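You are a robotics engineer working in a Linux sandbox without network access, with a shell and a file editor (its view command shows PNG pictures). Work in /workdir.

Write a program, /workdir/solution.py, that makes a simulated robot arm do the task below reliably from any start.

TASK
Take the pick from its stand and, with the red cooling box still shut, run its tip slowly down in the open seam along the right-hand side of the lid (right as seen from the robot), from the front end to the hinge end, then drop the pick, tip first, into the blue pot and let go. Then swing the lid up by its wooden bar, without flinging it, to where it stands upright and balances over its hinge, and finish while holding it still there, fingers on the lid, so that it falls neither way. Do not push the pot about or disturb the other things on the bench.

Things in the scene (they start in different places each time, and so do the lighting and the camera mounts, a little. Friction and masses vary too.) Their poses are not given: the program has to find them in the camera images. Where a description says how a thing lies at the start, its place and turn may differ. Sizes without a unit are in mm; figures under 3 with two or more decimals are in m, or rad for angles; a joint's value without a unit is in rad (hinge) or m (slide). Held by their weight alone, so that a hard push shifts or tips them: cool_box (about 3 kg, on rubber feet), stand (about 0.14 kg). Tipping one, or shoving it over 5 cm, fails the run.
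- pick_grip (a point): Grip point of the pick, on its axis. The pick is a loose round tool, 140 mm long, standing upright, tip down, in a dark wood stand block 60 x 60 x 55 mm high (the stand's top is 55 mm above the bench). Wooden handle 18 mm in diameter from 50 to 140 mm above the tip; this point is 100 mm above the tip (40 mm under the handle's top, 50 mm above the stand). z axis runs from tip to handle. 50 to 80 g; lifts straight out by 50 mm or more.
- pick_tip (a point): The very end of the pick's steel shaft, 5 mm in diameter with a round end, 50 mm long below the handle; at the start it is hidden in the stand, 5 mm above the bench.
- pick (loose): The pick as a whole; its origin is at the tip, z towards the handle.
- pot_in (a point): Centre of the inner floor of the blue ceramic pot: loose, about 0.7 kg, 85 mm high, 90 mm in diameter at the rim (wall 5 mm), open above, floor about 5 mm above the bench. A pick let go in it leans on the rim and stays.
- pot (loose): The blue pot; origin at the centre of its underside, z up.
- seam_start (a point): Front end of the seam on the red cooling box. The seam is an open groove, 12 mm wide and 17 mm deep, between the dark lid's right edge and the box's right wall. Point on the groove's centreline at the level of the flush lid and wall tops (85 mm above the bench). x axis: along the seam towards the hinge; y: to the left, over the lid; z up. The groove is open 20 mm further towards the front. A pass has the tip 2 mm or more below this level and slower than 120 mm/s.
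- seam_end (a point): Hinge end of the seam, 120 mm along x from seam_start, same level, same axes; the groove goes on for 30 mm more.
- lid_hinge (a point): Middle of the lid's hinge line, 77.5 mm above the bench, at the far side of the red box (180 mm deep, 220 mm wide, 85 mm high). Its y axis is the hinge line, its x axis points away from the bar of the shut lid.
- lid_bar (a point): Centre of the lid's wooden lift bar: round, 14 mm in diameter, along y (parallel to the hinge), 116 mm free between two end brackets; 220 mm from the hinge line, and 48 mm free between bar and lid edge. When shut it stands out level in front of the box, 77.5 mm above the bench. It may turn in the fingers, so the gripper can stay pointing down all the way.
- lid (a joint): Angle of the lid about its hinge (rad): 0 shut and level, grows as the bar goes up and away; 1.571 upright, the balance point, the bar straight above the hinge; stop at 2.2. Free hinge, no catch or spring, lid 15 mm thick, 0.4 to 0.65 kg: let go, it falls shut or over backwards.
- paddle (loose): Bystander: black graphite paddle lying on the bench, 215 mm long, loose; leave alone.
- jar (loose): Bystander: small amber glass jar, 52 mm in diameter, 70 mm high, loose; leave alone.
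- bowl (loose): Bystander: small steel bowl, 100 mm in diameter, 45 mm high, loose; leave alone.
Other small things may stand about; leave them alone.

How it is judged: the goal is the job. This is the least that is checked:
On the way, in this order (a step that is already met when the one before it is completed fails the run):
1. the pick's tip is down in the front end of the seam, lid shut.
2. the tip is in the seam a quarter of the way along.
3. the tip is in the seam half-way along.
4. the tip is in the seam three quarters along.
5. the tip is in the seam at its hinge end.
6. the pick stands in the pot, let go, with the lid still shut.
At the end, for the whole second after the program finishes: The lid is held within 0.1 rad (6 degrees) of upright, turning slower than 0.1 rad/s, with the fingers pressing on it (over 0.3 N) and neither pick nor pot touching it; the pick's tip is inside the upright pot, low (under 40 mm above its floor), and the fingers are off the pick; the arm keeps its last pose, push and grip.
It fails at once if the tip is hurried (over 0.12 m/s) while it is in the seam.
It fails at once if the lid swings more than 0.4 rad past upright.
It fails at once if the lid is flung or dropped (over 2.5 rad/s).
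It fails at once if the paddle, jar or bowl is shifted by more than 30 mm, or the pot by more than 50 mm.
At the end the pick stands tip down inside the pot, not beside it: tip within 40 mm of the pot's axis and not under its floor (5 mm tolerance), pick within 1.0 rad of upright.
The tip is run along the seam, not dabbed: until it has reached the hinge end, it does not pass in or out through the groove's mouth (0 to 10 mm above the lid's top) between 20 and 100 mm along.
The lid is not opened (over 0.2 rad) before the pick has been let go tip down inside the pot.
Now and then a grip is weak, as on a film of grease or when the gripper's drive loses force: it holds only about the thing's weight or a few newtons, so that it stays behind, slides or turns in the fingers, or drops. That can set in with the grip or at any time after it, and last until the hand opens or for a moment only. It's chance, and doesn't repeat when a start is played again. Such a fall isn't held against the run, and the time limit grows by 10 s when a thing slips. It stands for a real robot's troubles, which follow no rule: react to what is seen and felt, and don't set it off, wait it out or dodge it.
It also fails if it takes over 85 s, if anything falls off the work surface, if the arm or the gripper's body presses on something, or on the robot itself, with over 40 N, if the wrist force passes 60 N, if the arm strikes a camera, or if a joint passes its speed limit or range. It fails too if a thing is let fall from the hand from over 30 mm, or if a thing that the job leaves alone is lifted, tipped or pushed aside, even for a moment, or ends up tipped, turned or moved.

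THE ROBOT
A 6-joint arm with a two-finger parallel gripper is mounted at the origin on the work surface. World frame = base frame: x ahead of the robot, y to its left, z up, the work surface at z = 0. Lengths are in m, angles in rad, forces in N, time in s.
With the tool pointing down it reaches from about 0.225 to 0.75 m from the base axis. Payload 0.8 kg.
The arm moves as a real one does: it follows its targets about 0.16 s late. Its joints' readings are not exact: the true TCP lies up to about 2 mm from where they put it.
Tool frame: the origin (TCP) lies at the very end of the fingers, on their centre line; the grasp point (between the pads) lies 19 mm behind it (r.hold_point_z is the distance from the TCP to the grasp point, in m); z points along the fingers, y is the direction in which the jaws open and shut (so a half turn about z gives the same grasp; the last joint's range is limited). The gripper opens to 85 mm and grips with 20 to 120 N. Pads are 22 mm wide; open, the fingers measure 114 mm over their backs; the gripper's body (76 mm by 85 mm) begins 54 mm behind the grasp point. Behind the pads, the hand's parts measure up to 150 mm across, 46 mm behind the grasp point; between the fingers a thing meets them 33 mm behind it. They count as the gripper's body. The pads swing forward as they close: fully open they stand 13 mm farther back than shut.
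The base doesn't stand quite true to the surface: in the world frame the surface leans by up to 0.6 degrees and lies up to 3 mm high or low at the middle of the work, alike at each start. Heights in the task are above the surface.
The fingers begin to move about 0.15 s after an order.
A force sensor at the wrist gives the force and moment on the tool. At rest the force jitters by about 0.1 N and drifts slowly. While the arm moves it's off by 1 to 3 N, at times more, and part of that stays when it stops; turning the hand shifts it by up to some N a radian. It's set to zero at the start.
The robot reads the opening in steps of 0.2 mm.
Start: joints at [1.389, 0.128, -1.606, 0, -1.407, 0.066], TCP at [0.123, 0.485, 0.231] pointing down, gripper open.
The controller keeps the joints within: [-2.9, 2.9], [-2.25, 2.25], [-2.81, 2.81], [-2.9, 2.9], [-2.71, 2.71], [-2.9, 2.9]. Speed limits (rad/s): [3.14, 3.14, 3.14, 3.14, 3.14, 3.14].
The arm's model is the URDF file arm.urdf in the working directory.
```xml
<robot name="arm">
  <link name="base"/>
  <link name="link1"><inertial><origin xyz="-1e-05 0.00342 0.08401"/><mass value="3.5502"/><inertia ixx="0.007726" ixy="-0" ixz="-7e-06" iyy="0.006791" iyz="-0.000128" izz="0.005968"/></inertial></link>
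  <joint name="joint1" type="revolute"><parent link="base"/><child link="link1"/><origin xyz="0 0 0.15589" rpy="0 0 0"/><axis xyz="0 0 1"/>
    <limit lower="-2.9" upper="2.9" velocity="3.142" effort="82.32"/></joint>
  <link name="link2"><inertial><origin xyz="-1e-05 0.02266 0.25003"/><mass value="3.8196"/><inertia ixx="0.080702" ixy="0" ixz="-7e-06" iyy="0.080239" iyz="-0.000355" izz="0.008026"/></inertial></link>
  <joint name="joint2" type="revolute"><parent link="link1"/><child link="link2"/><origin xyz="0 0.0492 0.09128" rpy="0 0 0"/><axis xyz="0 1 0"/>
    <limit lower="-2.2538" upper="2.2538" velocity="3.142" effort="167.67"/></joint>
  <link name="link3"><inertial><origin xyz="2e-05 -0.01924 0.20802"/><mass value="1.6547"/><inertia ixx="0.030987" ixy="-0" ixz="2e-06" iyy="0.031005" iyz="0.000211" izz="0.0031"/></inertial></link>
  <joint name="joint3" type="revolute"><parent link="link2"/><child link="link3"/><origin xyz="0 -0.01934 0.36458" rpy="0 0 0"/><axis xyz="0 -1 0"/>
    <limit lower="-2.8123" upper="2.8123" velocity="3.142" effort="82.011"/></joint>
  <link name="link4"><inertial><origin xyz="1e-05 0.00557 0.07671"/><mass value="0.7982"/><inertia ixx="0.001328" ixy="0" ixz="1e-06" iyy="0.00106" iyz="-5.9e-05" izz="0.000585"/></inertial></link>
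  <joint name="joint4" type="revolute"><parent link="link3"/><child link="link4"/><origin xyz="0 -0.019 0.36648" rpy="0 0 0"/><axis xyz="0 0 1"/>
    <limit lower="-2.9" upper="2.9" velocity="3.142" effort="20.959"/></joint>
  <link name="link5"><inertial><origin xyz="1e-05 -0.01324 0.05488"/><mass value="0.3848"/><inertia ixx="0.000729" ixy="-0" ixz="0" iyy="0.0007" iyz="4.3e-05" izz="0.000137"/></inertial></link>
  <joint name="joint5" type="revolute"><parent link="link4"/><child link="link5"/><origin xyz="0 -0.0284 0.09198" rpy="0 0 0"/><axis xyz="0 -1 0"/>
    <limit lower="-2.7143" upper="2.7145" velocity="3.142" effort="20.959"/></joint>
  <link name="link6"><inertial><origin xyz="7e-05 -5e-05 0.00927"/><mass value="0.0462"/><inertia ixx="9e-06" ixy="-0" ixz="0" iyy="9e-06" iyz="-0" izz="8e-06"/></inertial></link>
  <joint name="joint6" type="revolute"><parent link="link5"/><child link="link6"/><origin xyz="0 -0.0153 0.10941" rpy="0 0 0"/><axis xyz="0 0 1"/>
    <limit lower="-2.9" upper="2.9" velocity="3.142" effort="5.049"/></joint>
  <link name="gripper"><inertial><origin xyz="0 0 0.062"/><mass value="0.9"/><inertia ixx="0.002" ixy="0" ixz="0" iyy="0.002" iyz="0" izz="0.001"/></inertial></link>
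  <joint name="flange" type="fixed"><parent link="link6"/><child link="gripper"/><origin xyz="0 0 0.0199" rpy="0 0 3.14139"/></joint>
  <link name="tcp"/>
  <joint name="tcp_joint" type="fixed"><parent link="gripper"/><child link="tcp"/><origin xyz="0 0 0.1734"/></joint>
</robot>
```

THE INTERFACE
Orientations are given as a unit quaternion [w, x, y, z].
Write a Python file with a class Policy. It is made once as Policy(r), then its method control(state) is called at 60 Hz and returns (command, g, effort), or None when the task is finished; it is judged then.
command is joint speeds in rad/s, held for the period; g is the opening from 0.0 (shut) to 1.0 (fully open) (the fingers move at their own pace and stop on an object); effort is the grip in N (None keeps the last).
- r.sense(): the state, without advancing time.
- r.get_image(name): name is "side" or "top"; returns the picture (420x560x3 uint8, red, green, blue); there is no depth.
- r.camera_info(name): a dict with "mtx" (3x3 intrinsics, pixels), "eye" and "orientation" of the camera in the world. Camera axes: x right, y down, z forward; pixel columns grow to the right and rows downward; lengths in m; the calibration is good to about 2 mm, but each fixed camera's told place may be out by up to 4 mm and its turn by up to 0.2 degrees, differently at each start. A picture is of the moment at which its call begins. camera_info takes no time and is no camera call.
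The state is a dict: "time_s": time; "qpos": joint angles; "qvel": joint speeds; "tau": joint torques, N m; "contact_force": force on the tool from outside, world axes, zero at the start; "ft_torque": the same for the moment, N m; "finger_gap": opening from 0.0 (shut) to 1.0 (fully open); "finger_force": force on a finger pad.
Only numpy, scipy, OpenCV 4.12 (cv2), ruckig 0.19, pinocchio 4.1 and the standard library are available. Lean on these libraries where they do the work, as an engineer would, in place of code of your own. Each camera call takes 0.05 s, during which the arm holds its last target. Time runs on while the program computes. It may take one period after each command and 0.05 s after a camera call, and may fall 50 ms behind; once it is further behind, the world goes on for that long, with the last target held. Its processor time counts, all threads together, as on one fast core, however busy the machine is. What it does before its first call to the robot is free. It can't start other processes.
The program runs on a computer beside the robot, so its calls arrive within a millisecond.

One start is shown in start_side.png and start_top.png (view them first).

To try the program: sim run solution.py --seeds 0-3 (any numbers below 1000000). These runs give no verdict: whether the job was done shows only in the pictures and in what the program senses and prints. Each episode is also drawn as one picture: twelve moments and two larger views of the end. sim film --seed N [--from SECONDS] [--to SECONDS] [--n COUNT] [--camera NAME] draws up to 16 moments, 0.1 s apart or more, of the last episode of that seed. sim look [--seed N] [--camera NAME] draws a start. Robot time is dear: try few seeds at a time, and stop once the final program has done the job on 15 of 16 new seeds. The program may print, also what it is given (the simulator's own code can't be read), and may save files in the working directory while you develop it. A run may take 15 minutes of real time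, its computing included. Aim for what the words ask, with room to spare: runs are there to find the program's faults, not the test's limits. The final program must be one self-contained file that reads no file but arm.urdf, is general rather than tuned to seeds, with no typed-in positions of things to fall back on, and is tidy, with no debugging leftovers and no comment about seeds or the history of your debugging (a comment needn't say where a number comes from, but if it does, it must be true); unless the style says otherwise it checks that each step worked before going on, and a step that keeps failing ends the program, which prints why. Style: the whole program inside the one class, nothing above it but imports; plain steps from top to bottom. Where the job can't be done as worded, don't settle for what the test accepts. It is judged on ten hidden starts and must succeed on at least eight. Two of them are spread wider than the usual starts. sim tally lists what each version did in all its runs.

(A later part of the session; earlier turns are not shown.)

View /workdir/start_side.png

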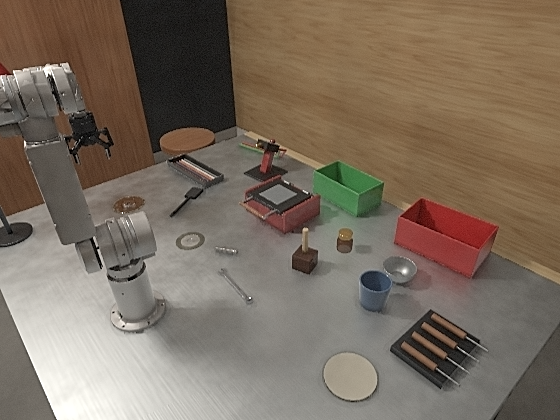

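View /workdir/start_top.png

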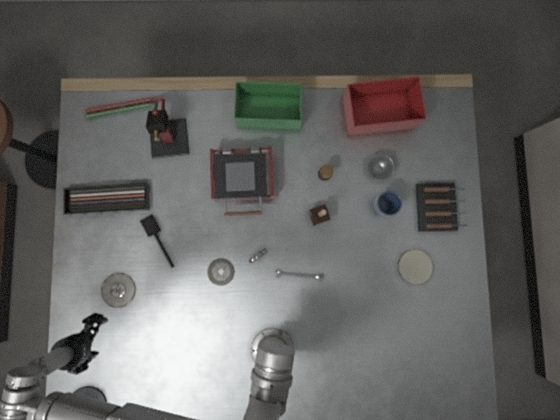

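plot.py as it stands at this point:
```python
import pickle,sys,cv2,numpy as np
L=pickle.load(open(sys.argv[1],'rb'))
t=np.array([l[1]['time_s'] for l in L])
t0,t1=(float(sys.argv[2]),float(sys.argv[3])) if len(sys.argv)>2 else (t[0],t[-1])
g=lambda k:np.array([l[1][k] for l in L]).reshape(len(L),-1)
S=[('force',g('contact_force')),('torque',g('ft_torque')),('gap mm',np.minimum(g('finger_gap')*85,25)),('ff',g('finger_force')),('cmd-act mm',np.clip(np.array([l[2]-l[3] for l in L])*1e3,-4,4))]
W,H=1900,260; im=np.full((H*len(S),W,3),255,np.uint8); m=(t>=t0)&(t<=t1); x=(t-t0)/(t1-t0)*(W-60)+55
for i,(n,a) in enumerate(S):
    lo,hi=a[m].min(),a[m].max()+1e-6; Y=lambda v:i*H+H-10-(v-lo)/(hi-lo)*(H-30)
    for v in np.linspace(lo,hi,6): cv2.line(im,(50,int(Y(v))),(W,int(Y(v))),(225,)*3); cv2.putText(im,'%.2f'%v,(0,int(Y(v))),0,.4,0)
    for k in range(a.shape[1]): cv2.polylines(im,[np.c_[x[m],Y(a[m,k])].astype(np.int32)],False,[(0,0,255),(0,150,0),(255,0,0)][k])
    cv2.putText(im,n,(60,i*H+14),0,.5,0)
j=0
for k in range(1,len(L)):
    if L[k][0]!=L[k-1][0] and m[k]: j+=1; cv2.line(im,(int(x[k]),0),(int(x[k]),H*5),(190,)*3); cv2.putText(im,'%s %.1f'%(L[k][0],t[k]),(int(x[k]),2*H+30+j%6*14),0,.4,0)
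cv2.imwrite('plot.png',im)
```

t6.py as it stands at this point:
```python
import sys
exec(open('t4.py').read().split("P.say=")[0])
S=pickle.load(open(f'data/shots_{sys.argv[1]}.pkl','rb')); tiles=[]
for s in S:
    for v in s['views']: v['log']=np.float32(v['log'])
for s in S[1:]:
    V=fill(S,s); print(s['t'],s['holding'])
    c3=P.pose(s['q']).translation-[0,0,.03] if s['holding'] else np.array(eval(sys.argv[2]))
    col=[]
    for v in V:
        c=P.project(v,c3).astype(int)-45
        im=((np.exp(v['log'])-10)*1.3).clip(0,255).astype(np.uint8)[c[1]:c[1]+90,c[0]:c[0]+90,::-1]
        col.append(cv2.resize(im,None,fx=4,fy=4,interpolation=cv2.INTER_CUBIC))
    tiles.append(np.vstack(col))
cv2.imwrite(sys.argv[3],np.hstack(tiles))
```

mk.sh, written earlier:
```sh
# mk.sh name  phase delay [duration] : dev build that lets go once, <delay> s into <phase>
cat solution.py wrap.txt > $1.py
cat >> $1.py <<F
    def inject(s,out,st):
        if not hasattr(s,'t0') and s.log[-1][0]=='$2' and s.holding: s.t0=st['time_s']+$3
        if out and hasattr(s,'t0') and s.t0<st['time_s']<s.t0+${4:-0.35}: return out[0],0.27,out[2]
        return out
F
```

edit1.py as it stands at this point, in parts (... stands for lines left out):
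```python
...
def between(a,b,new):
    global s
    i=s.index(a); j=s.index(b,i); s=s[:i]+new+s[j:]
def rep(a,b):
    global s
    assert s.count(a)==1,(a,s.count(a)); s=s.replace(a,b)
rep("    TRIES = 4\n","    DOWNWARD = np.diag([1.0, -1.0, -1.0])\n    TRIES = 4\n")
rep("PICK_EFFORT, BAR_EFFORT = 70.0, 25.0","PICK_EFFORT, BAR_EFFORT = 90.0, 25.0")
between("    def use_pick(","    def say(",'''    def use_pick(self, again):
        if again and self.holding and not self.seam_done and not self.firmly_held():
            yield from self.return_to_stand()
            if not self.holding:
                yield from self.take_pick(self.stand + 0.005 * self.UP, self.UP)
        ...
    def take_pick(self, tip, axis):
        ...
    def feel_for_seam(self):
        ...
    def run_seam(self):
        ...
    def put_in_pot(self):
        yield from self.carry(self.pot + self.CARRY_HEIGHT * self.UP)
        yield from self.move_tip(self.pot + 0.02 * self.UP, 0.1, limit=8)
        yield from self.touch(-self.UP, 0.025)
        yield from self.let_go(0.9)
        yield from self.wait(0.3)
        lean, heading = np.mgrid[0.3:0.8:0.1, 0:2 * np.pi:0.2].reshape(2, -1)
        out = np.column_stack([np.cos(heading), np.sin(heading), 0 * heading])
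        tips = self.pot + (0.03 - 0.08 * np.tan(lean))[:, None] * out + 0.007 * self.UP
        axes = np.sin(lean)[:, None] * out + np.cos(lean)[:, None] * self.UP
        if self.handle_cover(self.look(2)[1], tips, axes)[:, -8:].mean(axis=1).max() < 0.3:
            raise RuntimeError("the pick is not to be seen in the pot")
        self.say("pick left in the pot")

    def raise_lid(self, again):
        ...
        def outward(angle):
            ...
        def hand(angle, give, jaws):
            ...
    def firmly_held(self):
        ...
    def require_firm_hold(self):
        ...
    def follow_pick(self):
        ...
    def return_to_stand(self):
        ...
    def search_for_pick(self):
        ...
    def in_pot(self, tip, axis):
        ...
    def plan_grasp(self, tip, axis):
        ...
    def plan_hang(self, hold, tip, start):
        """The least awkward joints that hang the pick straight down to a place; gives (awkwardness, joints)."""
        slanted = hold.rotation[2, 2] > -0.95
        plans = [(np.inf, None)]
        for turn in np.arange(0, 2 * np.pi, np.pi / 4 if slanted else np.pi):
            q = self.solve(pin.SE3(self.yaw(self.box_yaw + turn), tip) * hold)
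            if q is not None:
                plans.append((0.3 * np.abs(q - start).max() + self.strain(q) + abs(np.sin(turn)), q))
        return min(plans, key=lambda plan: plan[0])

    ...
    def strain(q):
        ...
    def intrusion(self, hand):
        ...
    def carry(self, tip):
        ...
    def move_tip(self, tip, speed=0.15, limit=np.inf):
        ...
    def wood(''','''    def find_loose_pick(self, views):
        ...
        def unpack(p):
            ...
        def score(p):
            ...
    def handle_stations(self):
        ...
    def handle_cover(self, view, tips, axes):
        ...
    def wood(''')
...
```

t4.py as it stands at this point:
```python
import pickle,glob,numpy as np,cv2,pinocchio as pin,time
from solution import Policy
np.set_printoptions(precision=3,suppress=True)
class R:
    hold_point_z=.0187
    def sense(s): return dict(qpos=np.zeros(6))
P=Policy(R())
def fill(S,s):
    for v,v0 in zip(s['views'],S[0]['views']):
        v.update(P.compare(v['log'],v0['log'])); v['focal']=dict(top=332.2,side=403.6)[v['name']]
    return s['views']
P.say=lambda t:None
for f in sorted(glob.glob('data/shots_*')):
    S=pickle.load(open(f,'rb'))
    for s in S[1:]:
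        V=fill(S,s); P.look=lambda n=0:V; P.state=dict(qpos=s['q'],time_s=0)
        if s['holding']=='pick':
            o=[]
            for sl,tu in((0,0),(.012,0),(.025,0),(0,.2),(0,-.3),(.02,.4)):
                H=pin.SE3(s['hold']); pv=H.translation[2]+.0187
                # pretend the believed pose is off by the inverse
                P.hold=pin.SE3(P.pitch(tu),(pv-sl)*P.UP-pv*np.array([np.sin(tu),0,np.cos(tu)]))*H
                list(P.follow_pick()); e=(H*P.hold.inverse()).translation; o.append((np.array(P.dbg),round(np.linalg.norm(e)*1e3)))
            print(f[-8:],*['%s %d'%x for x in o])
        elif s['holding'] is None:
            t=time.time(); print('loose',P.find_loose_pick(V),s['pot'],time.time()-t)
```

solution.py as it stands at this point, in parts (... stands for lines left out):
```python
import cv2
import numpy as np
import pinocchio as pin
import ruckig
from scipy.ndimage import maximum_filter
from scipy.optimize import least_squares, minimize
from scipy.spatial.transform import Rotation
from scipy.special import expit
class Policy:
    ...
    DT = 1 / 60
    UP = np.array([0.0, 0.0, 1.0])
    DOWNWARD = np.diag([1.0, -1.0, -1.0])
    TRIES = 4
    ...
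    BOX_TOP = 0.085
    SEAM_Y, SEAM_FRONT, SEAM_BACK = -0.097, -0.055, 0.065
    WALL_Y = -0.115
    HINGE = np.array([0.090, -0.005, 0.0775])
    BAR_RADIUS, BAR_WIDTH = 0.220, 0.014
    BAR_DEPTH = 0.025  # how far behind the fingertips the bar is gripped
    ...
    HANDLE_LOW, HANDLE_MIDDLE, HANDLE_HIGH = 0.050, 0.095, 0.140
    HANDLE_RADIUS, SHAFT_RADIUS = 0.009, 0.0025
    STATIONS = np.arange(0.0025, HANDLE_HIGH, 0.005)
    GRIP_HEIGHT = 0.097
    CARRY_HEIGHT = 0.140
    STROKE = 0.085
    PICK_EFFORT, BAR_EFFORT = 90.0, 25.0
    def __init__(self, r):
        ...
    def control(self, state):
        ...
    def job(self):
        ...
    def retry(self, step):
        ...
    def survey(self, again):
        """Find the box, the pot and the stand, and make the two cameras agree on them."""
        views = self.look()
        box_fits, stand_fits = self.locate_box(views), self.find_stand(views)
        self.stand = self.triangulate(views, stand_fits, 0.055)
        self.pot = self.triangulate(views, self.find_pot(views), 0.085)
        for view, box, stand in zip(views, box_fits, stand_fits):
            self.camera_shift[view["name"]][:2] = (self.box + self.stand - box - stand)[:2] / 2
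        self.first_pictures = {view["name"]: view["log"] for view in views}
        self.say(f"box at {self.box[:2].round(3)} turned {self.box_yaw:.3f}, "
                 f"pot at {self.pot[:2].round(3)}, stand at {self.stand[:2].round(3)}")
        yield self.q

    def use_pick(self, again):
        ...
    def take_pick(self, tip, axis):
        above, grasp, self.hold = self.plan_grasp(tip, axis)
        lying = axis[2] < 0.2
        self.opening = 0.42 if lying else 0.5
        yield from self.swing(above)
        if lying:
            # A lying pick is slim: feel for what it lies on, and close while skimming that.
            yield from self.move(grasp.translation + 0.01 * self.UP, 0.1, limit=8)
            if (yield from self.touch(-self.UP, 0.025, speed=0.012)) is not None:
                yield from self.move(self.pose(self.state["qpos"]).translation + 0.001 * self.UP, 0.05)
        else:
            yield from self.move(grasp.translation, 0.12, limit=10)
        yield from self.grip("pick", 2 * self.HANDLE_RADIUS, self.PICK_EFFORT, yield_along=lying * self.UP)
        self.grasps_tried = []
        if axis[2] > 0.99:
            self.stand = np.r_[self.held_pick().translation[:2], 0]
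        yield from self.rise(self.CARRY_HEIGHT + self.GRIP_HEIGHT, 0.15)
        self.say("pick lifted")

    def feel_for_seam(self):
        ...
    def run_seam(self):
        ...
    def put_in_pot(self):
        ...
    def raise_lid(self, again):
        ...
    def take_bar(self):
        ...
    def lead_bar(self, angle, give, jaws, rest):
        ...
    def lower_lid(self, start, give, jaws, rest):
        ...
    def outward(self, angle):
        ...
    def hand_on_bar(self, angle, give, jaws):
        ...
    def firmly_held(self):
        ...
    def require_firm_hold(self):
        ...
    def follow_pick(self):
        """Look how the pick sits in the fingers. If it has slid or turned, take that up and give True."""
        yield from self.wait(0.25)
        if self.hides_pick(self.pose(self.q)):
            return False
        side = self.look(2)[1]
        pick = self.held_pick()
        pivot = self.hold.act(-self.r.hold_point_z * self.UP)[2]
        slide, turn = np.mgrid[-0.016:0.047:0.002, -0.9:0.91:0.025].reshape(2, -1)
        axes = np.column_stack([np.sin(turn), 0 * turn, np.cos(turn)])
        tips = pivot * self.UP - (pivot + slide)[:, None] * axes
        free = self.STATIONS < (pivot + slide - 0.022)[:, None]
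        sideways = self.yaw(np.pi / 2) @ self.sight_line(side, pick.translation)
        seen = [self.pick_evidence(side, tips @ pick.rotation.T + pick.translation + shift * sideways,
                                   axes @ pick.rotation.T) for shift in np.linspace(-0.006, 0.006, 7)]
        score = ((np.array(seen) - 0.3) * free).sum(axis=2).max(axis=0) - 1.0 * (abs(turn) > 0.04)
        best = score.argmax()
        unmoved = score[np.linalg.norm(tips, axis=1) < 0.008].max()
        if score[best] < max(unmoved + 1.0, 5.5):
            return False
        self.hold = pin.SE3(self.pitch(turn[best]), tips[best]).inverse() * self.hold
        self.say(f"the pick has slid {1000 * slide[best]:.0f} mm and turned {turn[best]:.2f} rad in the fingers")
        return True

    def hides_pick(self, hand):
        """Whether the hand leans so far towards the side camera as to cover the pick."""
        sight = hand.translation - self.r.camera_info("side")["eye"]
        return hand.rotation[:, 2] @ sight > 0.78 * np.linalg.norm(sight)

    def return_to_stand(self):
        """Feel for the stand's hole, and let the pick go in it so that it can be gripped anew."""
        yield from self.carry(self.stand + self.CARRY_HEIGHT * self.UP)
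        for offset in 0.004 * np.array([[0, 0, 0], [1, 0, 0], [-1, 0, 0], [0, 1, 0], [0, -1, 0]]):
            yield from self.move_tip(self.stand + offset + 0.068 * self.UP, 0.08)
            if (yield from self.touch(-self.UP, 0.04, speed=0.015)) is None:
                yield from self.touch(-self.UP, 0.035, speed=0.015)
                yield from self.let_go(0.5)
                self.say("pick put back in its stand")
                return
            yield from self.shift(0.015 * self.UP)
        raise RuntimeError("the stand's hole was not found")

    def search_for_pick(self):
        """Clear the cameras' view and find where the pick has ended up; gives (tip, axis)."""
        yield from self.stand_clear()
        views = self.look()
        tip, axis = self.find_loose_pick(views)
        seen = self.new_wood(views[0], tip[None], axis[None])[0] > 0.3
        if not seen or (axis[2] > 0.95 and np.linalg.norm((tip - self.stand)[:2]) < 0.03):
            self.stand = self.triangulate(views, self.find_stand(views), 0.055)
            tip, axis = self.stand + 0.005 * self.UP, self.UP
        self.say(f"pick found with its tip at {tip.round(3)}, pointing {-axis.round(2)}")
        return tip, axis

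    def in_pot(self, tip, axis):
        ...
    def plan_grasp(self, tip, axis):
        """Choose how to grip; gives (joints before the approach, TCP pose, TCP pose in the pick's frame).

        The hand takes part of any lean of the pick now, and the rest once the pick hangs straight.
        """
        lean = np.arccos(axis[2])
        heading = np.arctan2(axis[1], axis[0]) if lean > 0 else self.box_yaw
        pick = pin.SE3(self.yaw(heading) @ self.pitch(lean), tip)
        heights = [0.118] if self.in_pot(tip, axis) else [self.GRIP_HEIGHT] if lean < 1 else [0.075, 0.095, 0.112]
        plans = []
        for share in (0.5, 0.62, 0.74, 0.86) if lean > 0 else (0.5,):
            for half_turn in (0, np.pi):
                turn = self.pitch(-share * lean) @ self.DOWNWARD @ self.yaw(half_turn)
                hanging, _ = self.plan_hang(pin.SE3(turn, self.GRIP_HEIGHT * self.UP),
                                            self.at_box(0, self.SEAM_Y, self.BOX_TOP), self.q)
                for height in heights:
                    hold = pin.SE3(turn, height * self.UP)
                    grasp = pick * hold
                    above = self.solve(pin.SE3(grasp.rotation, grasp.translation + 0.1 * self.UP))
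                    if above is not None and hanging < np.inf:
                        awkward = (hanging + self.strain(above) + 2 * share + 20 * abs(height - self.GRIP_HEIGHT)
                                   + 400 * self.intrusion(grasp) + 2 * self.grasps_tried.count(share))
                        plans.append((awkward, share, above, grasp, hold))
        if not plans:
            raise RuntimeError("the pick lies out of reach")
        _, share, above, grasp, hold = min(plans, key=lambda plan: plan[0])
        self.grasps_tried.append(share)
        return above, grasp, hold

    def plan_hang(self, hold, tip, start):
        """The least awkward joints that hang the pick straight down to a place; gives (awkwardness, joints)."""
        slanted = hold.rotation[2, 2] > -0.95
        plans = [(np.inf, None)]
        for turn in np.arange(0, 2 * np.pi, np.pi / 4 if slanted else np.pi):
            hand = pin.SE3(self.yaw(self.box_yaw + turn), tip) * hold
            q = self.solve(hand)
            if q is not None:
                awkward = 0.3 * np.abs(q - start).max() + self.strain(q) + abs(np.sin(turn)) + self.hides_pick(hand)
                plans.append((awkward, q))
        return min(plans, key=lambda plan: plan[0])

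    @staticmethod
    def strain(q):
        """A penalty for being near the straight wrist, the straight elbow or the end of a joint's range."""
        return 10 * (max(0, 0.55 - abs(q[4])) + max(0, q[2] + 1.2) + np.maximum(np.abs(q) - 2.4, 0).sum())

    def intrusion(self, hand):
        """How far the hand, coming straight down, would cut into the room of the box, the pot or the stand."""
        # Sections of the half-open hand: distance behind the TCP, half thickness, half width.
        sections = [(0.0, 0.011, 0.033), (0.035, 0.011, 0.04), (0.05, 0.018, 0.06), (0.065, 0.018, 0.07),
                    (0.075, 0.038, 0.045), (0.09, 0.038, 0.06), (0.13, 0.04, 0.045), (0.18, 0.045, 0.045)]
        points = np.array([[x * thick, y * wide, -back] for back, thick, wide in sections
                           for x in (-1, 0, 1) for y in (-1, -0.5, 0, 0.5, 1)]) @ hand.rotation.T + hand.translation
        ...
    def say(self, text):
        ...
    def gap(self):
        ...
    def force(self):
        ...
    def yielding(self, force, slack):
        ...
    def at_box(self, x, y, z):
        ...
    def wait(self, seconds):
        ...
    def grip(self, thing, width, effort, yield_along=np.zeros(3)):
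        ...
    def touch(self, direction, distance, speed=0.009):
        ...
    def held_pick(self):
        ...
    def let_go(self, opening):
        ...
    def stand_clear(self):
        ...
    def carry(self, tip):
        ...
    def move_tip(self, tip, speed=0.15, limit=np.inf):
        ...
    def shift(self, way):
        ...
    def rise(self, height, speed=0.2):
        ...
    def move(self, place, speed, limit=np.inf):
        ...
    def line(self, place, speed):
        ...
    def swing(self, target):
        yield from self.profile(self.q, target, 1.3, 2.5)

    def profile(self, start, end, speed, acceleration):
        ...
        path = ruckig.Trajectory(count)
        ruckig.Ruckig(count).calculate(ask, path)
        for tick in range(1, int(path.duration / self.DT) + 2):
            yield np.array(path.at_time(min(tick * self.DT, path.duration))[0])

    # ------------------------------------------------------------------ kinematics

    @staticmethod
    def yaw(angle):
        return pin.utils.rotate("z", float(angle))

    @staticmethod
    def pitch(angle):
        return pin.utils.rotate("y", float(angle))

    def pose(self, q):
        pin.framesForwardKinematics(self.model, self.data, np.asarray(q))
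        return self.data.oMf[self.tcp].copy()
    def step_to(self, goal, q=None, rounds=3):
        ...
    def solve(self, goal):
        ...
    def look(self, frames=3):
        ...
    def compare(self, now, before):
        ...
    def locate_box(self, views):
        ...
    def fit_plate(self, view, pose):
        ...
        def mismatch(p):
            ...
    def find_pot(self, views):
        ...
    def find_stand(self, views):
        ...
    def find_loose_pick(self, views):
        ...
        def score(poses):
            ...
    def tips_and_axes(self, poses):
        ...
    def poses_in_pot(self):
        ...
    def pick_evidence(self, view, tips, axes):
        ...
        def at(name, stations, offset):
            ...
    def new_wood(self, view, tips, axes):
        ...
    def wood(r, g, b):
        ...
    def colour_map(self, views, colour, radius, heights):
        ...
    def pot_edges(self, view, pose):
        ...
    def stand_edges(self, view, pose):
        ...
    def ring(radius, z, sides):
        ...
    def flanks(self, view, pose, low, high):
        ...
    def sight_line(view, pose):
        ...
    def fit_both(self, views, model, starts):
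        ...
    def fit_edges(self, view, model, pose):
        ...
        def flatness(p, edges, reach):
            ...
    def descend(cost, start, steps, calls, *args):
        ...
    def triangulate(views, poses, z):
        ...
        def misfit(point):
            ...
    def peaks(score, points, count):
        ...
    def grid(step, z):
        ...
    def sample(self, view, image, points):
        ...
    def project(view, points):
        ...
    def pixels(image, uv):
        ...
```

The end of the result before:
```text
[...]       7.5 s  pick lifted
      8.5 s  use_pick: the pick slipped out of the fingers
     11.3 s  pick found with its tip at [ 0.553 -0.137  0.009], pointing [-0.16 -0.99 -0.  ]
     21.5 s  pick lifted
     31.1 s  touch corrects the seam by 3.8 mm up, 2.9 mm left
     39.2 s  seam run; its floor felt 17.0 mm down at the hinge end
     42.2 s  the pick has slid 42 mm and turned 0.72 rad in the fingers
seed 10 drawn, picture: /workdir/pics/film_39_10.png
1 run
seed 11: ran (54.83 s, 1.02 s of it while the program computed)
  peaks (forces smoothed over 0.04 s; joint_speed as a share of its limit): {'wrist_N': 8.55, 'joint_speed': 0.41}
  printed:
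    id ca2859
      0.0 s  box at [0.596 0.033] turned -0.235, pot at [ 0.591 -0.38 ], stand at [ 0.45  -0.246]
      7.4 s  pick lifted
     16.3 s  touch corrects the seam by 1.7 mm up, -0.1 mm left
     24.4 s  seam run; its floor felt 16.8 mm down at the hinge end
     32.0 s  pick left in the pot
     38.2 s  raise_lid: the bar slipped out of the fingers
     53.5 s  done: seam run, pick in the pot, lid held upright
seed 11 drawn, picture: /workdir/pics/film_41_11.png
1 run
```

```bash
cd /workdir; cat > edit6.py <<'E'
exec(open('edit1.py').read().split('rep("    TRIES')[0])
between("    def hides_pick(","    def return_to_stand(","")
rep("        yield from self.wait(0.25)\n        if self.hides_pick(self.pose(self.q)):\n            return False\n","        if self.slanted(self.pose(self.q)):\n            return False\n        yield from self.wait(0.25)\n")
rep('''If it has slid or turned, take that up and give True."""''','''If it has slid or turned, take that up and give True.

        A slanted hand hides too much of the pick for this; then the touches alone have to tell.
        """''')
rep("        slanted = hold.rotation[2, 2] > -0.95\n","")
rep("np.pi / 4 if slanted else","np.pi / 4 if self.slanted(hold) else")
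between("            hand = pin.SE3(self.yaw(self.box_yaw + turn)","        return min(plans",'''            q = self.solve(pin.SE3(self.yaw(self.box_yaw + turn), tip) * hold)
            if q is not None:
                plans.append((0.3 * np.abs(q - start).max() + self.strain(q) + abs(np.sin(turn)), q))
''')
rep("    @staticmethod\n    def strain(",'''    @staticmethod
    def slanted(hand):
        return hand.rotation[2, 2] > -0.95

    @staticmethod
    def strain(''')
rep("self.pitch(-share * lean) @","self.pitch(-min(share * lean, 1.35)) @")
rep("if score[best] < max(unmoved + 1.0, 5.5):","if score[best] < max(unmoved + 1.0, 5.5) + 2 * abs(turn[best]):")
open('solution.py','w').write(s)
E
python3 edit6.py
sh mk.sh ic feel_f.carry 0.3; sh mk.sh ia feel_f.carry 1.1
cat solution.py wrap.txt > ib.py; cat >> ib.py <<'E'
    def take_bar(s):
        out=yield from super().take_bar()
        if not hasattr(s,'once'): s.once=1; s.box=s.box+.014*s.UP
        return out
E
cat solution.py wrap.txt > id.py; cat >> id.py <<'E'
    def plan_grasp(s,tip,axis):   # grip high and askew without telling the program
        above,grasp,hold=super().plan_grasp(tip,axis)
        if not hasattr(s,'once'):
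            s.once=1; grasp=pin.SE3(np.eye(3),.018*s.UP)*grasp*pin.SE3(np.eye(3),-.0187*s.UP)*pin.SE3(s.pitch(.25),np.zeros(3))*pin.SE3(np.eye(3),.0187*s.UP)
            above=s.solve(pin.SE3(np.eye(3),.1*s.UP)*grasp)
        return above,grasp,hold
E
for p in "ia 14" "ib 15" "ic 10" "id 16"; do set -- $p; sim run $1.py --seeds $2 > $1.out 2>&1 & done; wait; cat i?.out
```

```text
seed 14: ran (70.25 s, 4.07 s of it while the program computed)
  peaks (forces smoothed over 0.04 s; joint_speed as a share of its limit): {'wrist_N': 29.14, 'joint_speed': 0.42}
  printed:
    id 4d2b44
      0.0 s  box at [0.539 0.117] turned 0.182, pot at [ 0.507 -0.245], stand at [ 0.598 -0.15 ]
      7.0 s  pick lifted
      8.8 s  use_pick: the pick slipped out of the fingers
     11.8 s  pick found with its tip at [ 0.482 -0.017  0.009], pointing [ 0.92  0.4  -0.  ]
     20.2 s  use_pick: the pick slipped out of the fingers
     24.6 s  pick found with its tip at [ 0.484 -0.017  0.009], pointing [ 0.93  0.37 -0.  ]
     34.5 s  pick lifted
     43.5 s  touch corrects the seam by -2.0 mm up, -4.4 mm left
     51.2 s  seam run; its floor felt 16.5 mm down at the hinge end
     58.6 s  use_pick: the pot's floor was not felt where it should be
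     62.1 s  pick found with its tip at [ 0.597 -0.149  0.005], pointing [-0. -0. -1.]
     68.6 s  use_pick: the fingers closed to 0 mm, not on the pick
     68.9 s  giving up: use_pick failed 4 times
seed 14 drawn, picture: /workdir/pics/film_42_14.png
1 run
seed 15: ran (44.42 s, 0.65 s of it while the program computed)
  peaks (forces smoothed over 0.04 s; joint_speed as a share of its limit): {'wrist_N': 11.36, 'joint_speed': 0.41}
  printed:
    id b49c49
      0.0 s  box at [0.607 0.12 ] turned 0.079, pot at [ 0.418 -0.326], stand at [ 0.522 -0.171]
      7.2 s  pick lifted
     16.2 s  touch corrects the seam by 1.4 mm up, 1.8 mm left
     24.3 s  seam run; its floor felt 16.5 mm down at the hinge end
     32.1 s  pick left in the pot
     43.1 s  done: seam run, pick in the pot, lid held upright
seed 15 drawn, picture: /workdir/pics/film_43_15.png
1 run
seed 10: ran (58.97 s, 1.83 s of it while the program computed)
  peaks (forces smoothed over 0.04 s; joint_speed as a share of its limit): {'wrist_N': 18.56, 'joint_speed': 0.41}
  printed:
    id 9d88a3
      0.0 s  box at [0.526 0.137] turned -0.124, pot at [ 0.436 -0.247], stand at [ 0.456 -0.388]
      7.5 s  pick lifted
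      8.4 s  use_pick: the pick slipped out of the fingers
     11.2 s  pick found with its tip at [ 0.553 -0.137  0.009], pointing [-0.17 -0.99 -0.  ]
     21.4 s  pick lifted
     30.4 s  touch corrects the seam by 4.1 mm up, 2.7 mm left
     38.1 s  seam run; its floor felt 17.0 mm down at the hinge end
     45.8 s  pick left in the pot
     57.7 s  done: seam run, pick in the pot, lid held upright
seed 10 drawn, picture: /workdir/pics/film_44_10.png
1 run
seed 16: ran (45.88 s, 0.69 s of it while the program computed)
  peaks (forces smoothed over 0.04 s; joint_speed as a share of its limit): {'wrist_N': 9.03, 'joint_speed': 0.41}
  printed:
    id db4dcd
      0.0 s  box at [0.561 0.019] turned -0.180, pot at [ 0.533 -0.226], stand at [ 0.426 -0.31 ]
      7.3 s  pick lifted
      8.7 s  the pick has slid 22 mm and turned 0.30 rad in the fingers
     18.0 s  touch corrects the seam by -2.4 mm up, 2.0 mm left
     26.2 s  seam run; its floor felt 16.7 mm down at the hinge end
     33.4 s  pick left in the pot
     44.6 s  done: seam run, pick in the pot, lid held upright
seed 16 drawn, picture: /workdir/pics/film_45_16.png
1 run
```

View /workdir/pics/film_42_14.png

```bash
cd /workdir; python3 plot.py data/log_4d2b44.pkl 15 60; python3 t6.py 4d2b44 '[.51,-.245,.05]' a.png; sim film --seed 14 --from 53 --to 59.5 --n 12
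```

View /workdir/plot.png

View /workdir/a.png

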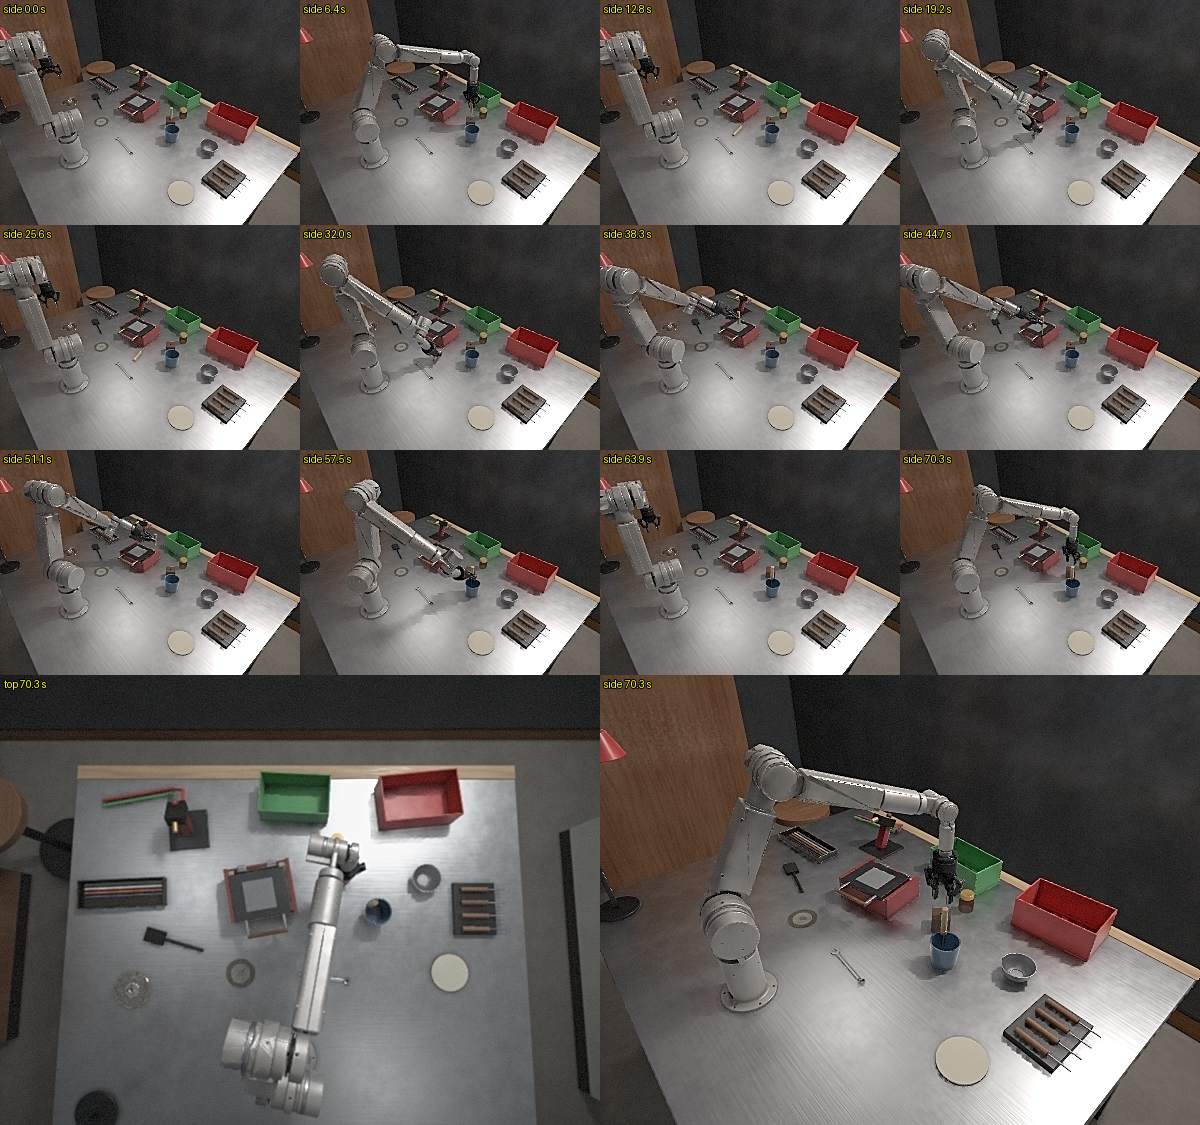

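```text
8.2 pick
11.75 None
24.6167 None
62.15 None
picture: /workdir/pics/part_3_14.png
```

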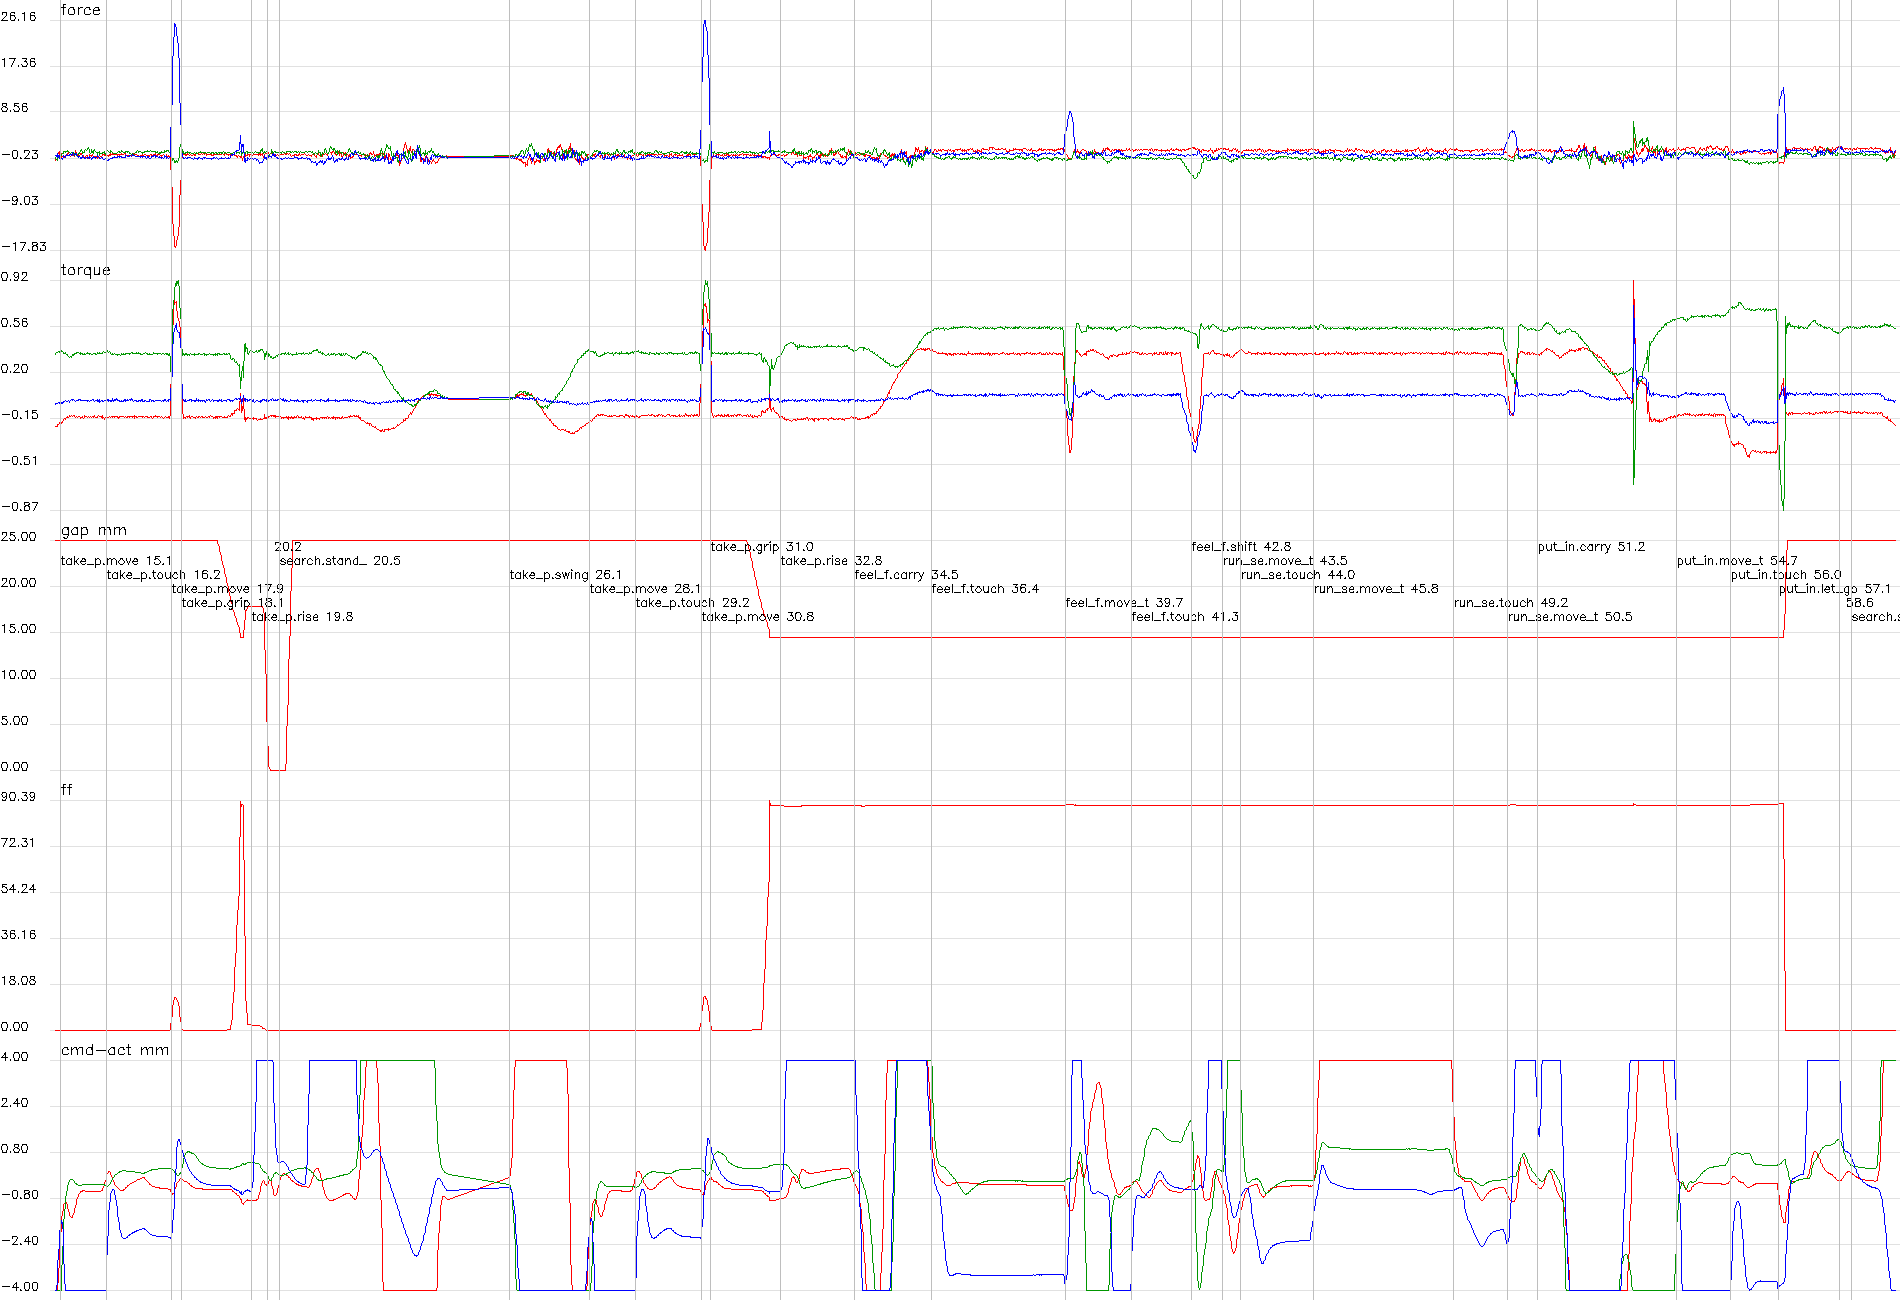

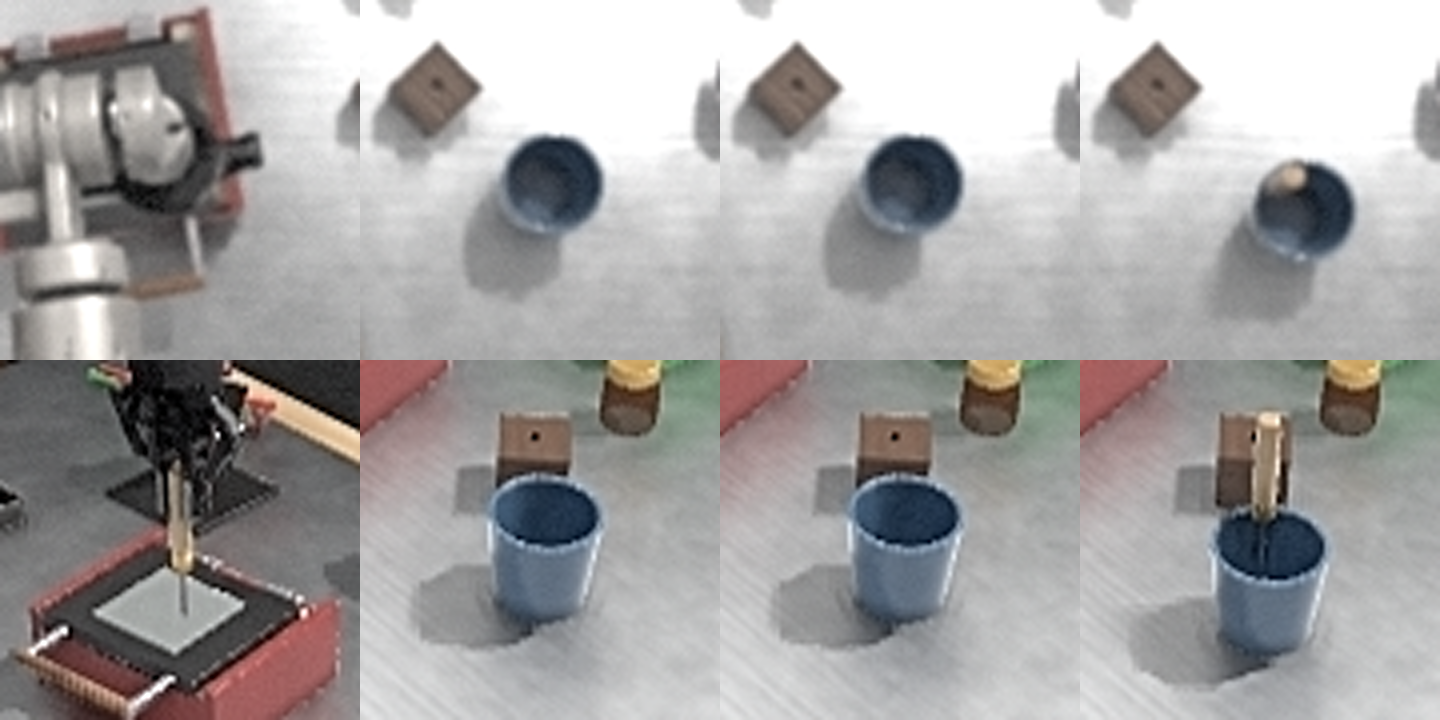

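```bash
cd /workdir; cat > edit7.py <<'E'
exec(open('edit1.py').read().split('rep("    TRIES')[0])
rep('''        yield from self.profile(self.q, target, 1.3, 2.5)
''','''        """Move in joint space, arching the shoulder if the hand or the pick would otherwise dip on the way."""
        start, shoulder = self.q, np.eye(6)[1]
        length = np.abs(target - start).max() + 1e-9

        def path(share, arch):
            return start + share * (target - start) - arch * np.sin(np.pi * share) * shoulder

        def lowest(q):
            hand = self.pose(q)
            return (hand * self.hold.inverse() if self.holding == "pick" else hand).translation[2]

        floor = min(lowest(start), lowest(target)) - 0.015
        for arch in np.arange(0, 0.7, 0.05):
            if all(lowest(path(share, arch)) > floor for share in np.linspace(0, 1, 21)):
                break
        for done, in self.profile([0], [length], 1.3, 2.5):
            yield path(done / length, arch)
''')
rep("        views = self.look()\n        tip, axis = self.find_loose","        views = self.look()\n        self.pot = self.triangulate(views, self.find_pot(views), 0.085)\n        tip, axis = self.find_loose")
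rep("self.touch(-self.UP, 0.025, speed=0.012)","self.touch(-self.UP, 0.025)")
open('solution.py','w').write(s)
E
python3 edit7.py; cat > t7.py <<'E'
exec(open('t4.py').read().split("P.say=")[0])
cv2.setNumThreads(1)
for f in sorted(glob.glob('data/shots_*')):
    try: S=pickle.load(open(f,'rb'))
    except Exception: continue
    for s in S:
        for v in s['views']: v['log']=np.float32(v['log'])
    for s in S[1:]:
        if s['holding'] or abs(s['q'][0]-1.389)>.02: continue
        V=fill(S,s); P.pot=P.triangulate(V,P.find_pot(V),.085); t,a=P.find_loose_pick(V)
        st=(s['stand']+.005*P.UP)[None]
        print(f[-10:],s['t'],t,a,'new',np.array([P.new_wood(v,t[None],a[None])[0] for v in V]),'ev',np.array([P.pick_evidence(v,t[None],a[None]).mean() for v in V]),'inpot',P.in_pot(t,a),'stand',np.array([P.pick_evidence(v,st,P.UP[None])[0,12:].mean() for v in V]))
E
python3 t7.py
```

```text
3bb033.pkl 27.6 [ 0.876 -0.266  0.051] [-0.716 -0.405  0.569] new [0.184 0.597] ev [0.121 0.789] inpot False stand [0.878 0.847]
3ec6ec.pkl 42.85 [ 0.59  -0.4   -0.006] [0.262 0.393 0.881] new [0.919 0.946] ev [0.839 0.401] inpot True stand [0.09  0.021]
4d2b44.pkl 11.75 [ 0.482 -0.017  0.009] [-0.919 -0.394  0.   ] new [0.851 0.916] ev [0.49  0.604] inpot False stand [0.142 0.04 ]
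4d2b44.pkl 24.6167 [ 0.481 -0.017  0.009] [-0.914 -0.406  0.   ] new [0.828 0.933] ev [0.458 0.648] inpot False stand [0.146 0.042]
4d2b44.pkl 62.15 [ 0.488 -0.269  0.009] [0.164 0.12  0.979] new [0.737 0.576] ev [0.486 0.406] inpot True stand [0.137 0.045]
51fc5b.pkl 14.2667 [ 0.316 -0.077  0.009] [0.833 0.553 0.   ] new [0.754 0.863] ev [0.409 0.634] inpot False stand [0.054 0.092]
51fc5b.pkl 22.0583 [ 0.323 -0.073  0.009] [0.832 0.555 0.   ] new [0.684 0.832] ev [0.381 0.675] inpot False stand [0.065 0.091]
51fc5b.pkl 29.7167 [ 0.321 -0.074  0.009] [0.831 0.557 0.   ] new [0.711 0.838] ev [0.404 0.649] inpot False stand [0.055 0.093]
605dc7.pkl 28.8083 [ 0.641 -0.18   0.009] [-0.929 -0.37   0.   ] new [0.729 0.823] ev [0.504 0.541] inpot False stand [0.207 0.293]
9d88a3.pkl 11.25 [ 0.553 -0.137  0.009] [0.165 0.986 0.   ] new [0.844 0.714] ev [0.451 0.825] inpot False stand [0.159 0.064]
9e5637.pkl 11.3083 [0.443 0.138 0.058] [ 0.35   0.82  -0.452] new [0.872 1.   ] ev [0.536 0.486] inpot False stand [0.186 0.373]
9e5637.pkl 17.8333 [0.443 0.139 0.058] [ 0.343  0.809 -0.478] new [0.886 1.   ] ev [0.533 0.452] inpot False stand [0.193 0.371]
9e5637.pkl 24.5667 [0.438 0.126 0.009] [0.397 0.918 0.   ] new [0.839 0.978] ev [0.594 0.581] inpot False stand [0.261 0.382]
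bc18e8.pkl 23.225 [ 0.672 -0.042  0.015] [0.88  0.191 0.435] new [0.894 0.95 ] ev [0.246 0.42 ] inpot False stand [0.11  0.116]
bc18e8.pkl 33.9833 [ 0.685 -0.003  0.069] [ 0.667  0.483 -0.566] new [0.907 0.187] ev [0.399 0.746] inpot False stand [0.105 0.107]
bc18e8.pkl 44.175 [ 0.72  -0.02   0.083] [ 0.361  0.645 -0.674] new [0.852 0.209] ev [0.586 0.636] inpot False stand [0.109 0.11 ]
ca2859.pkl 41.9417 [ 0.566 -0.391 -0.   ] [0.536 0.14  0.832] new [0.839 0.96 ] ev [0.701 0.514] inpot True stand [0.108 0.026]
```

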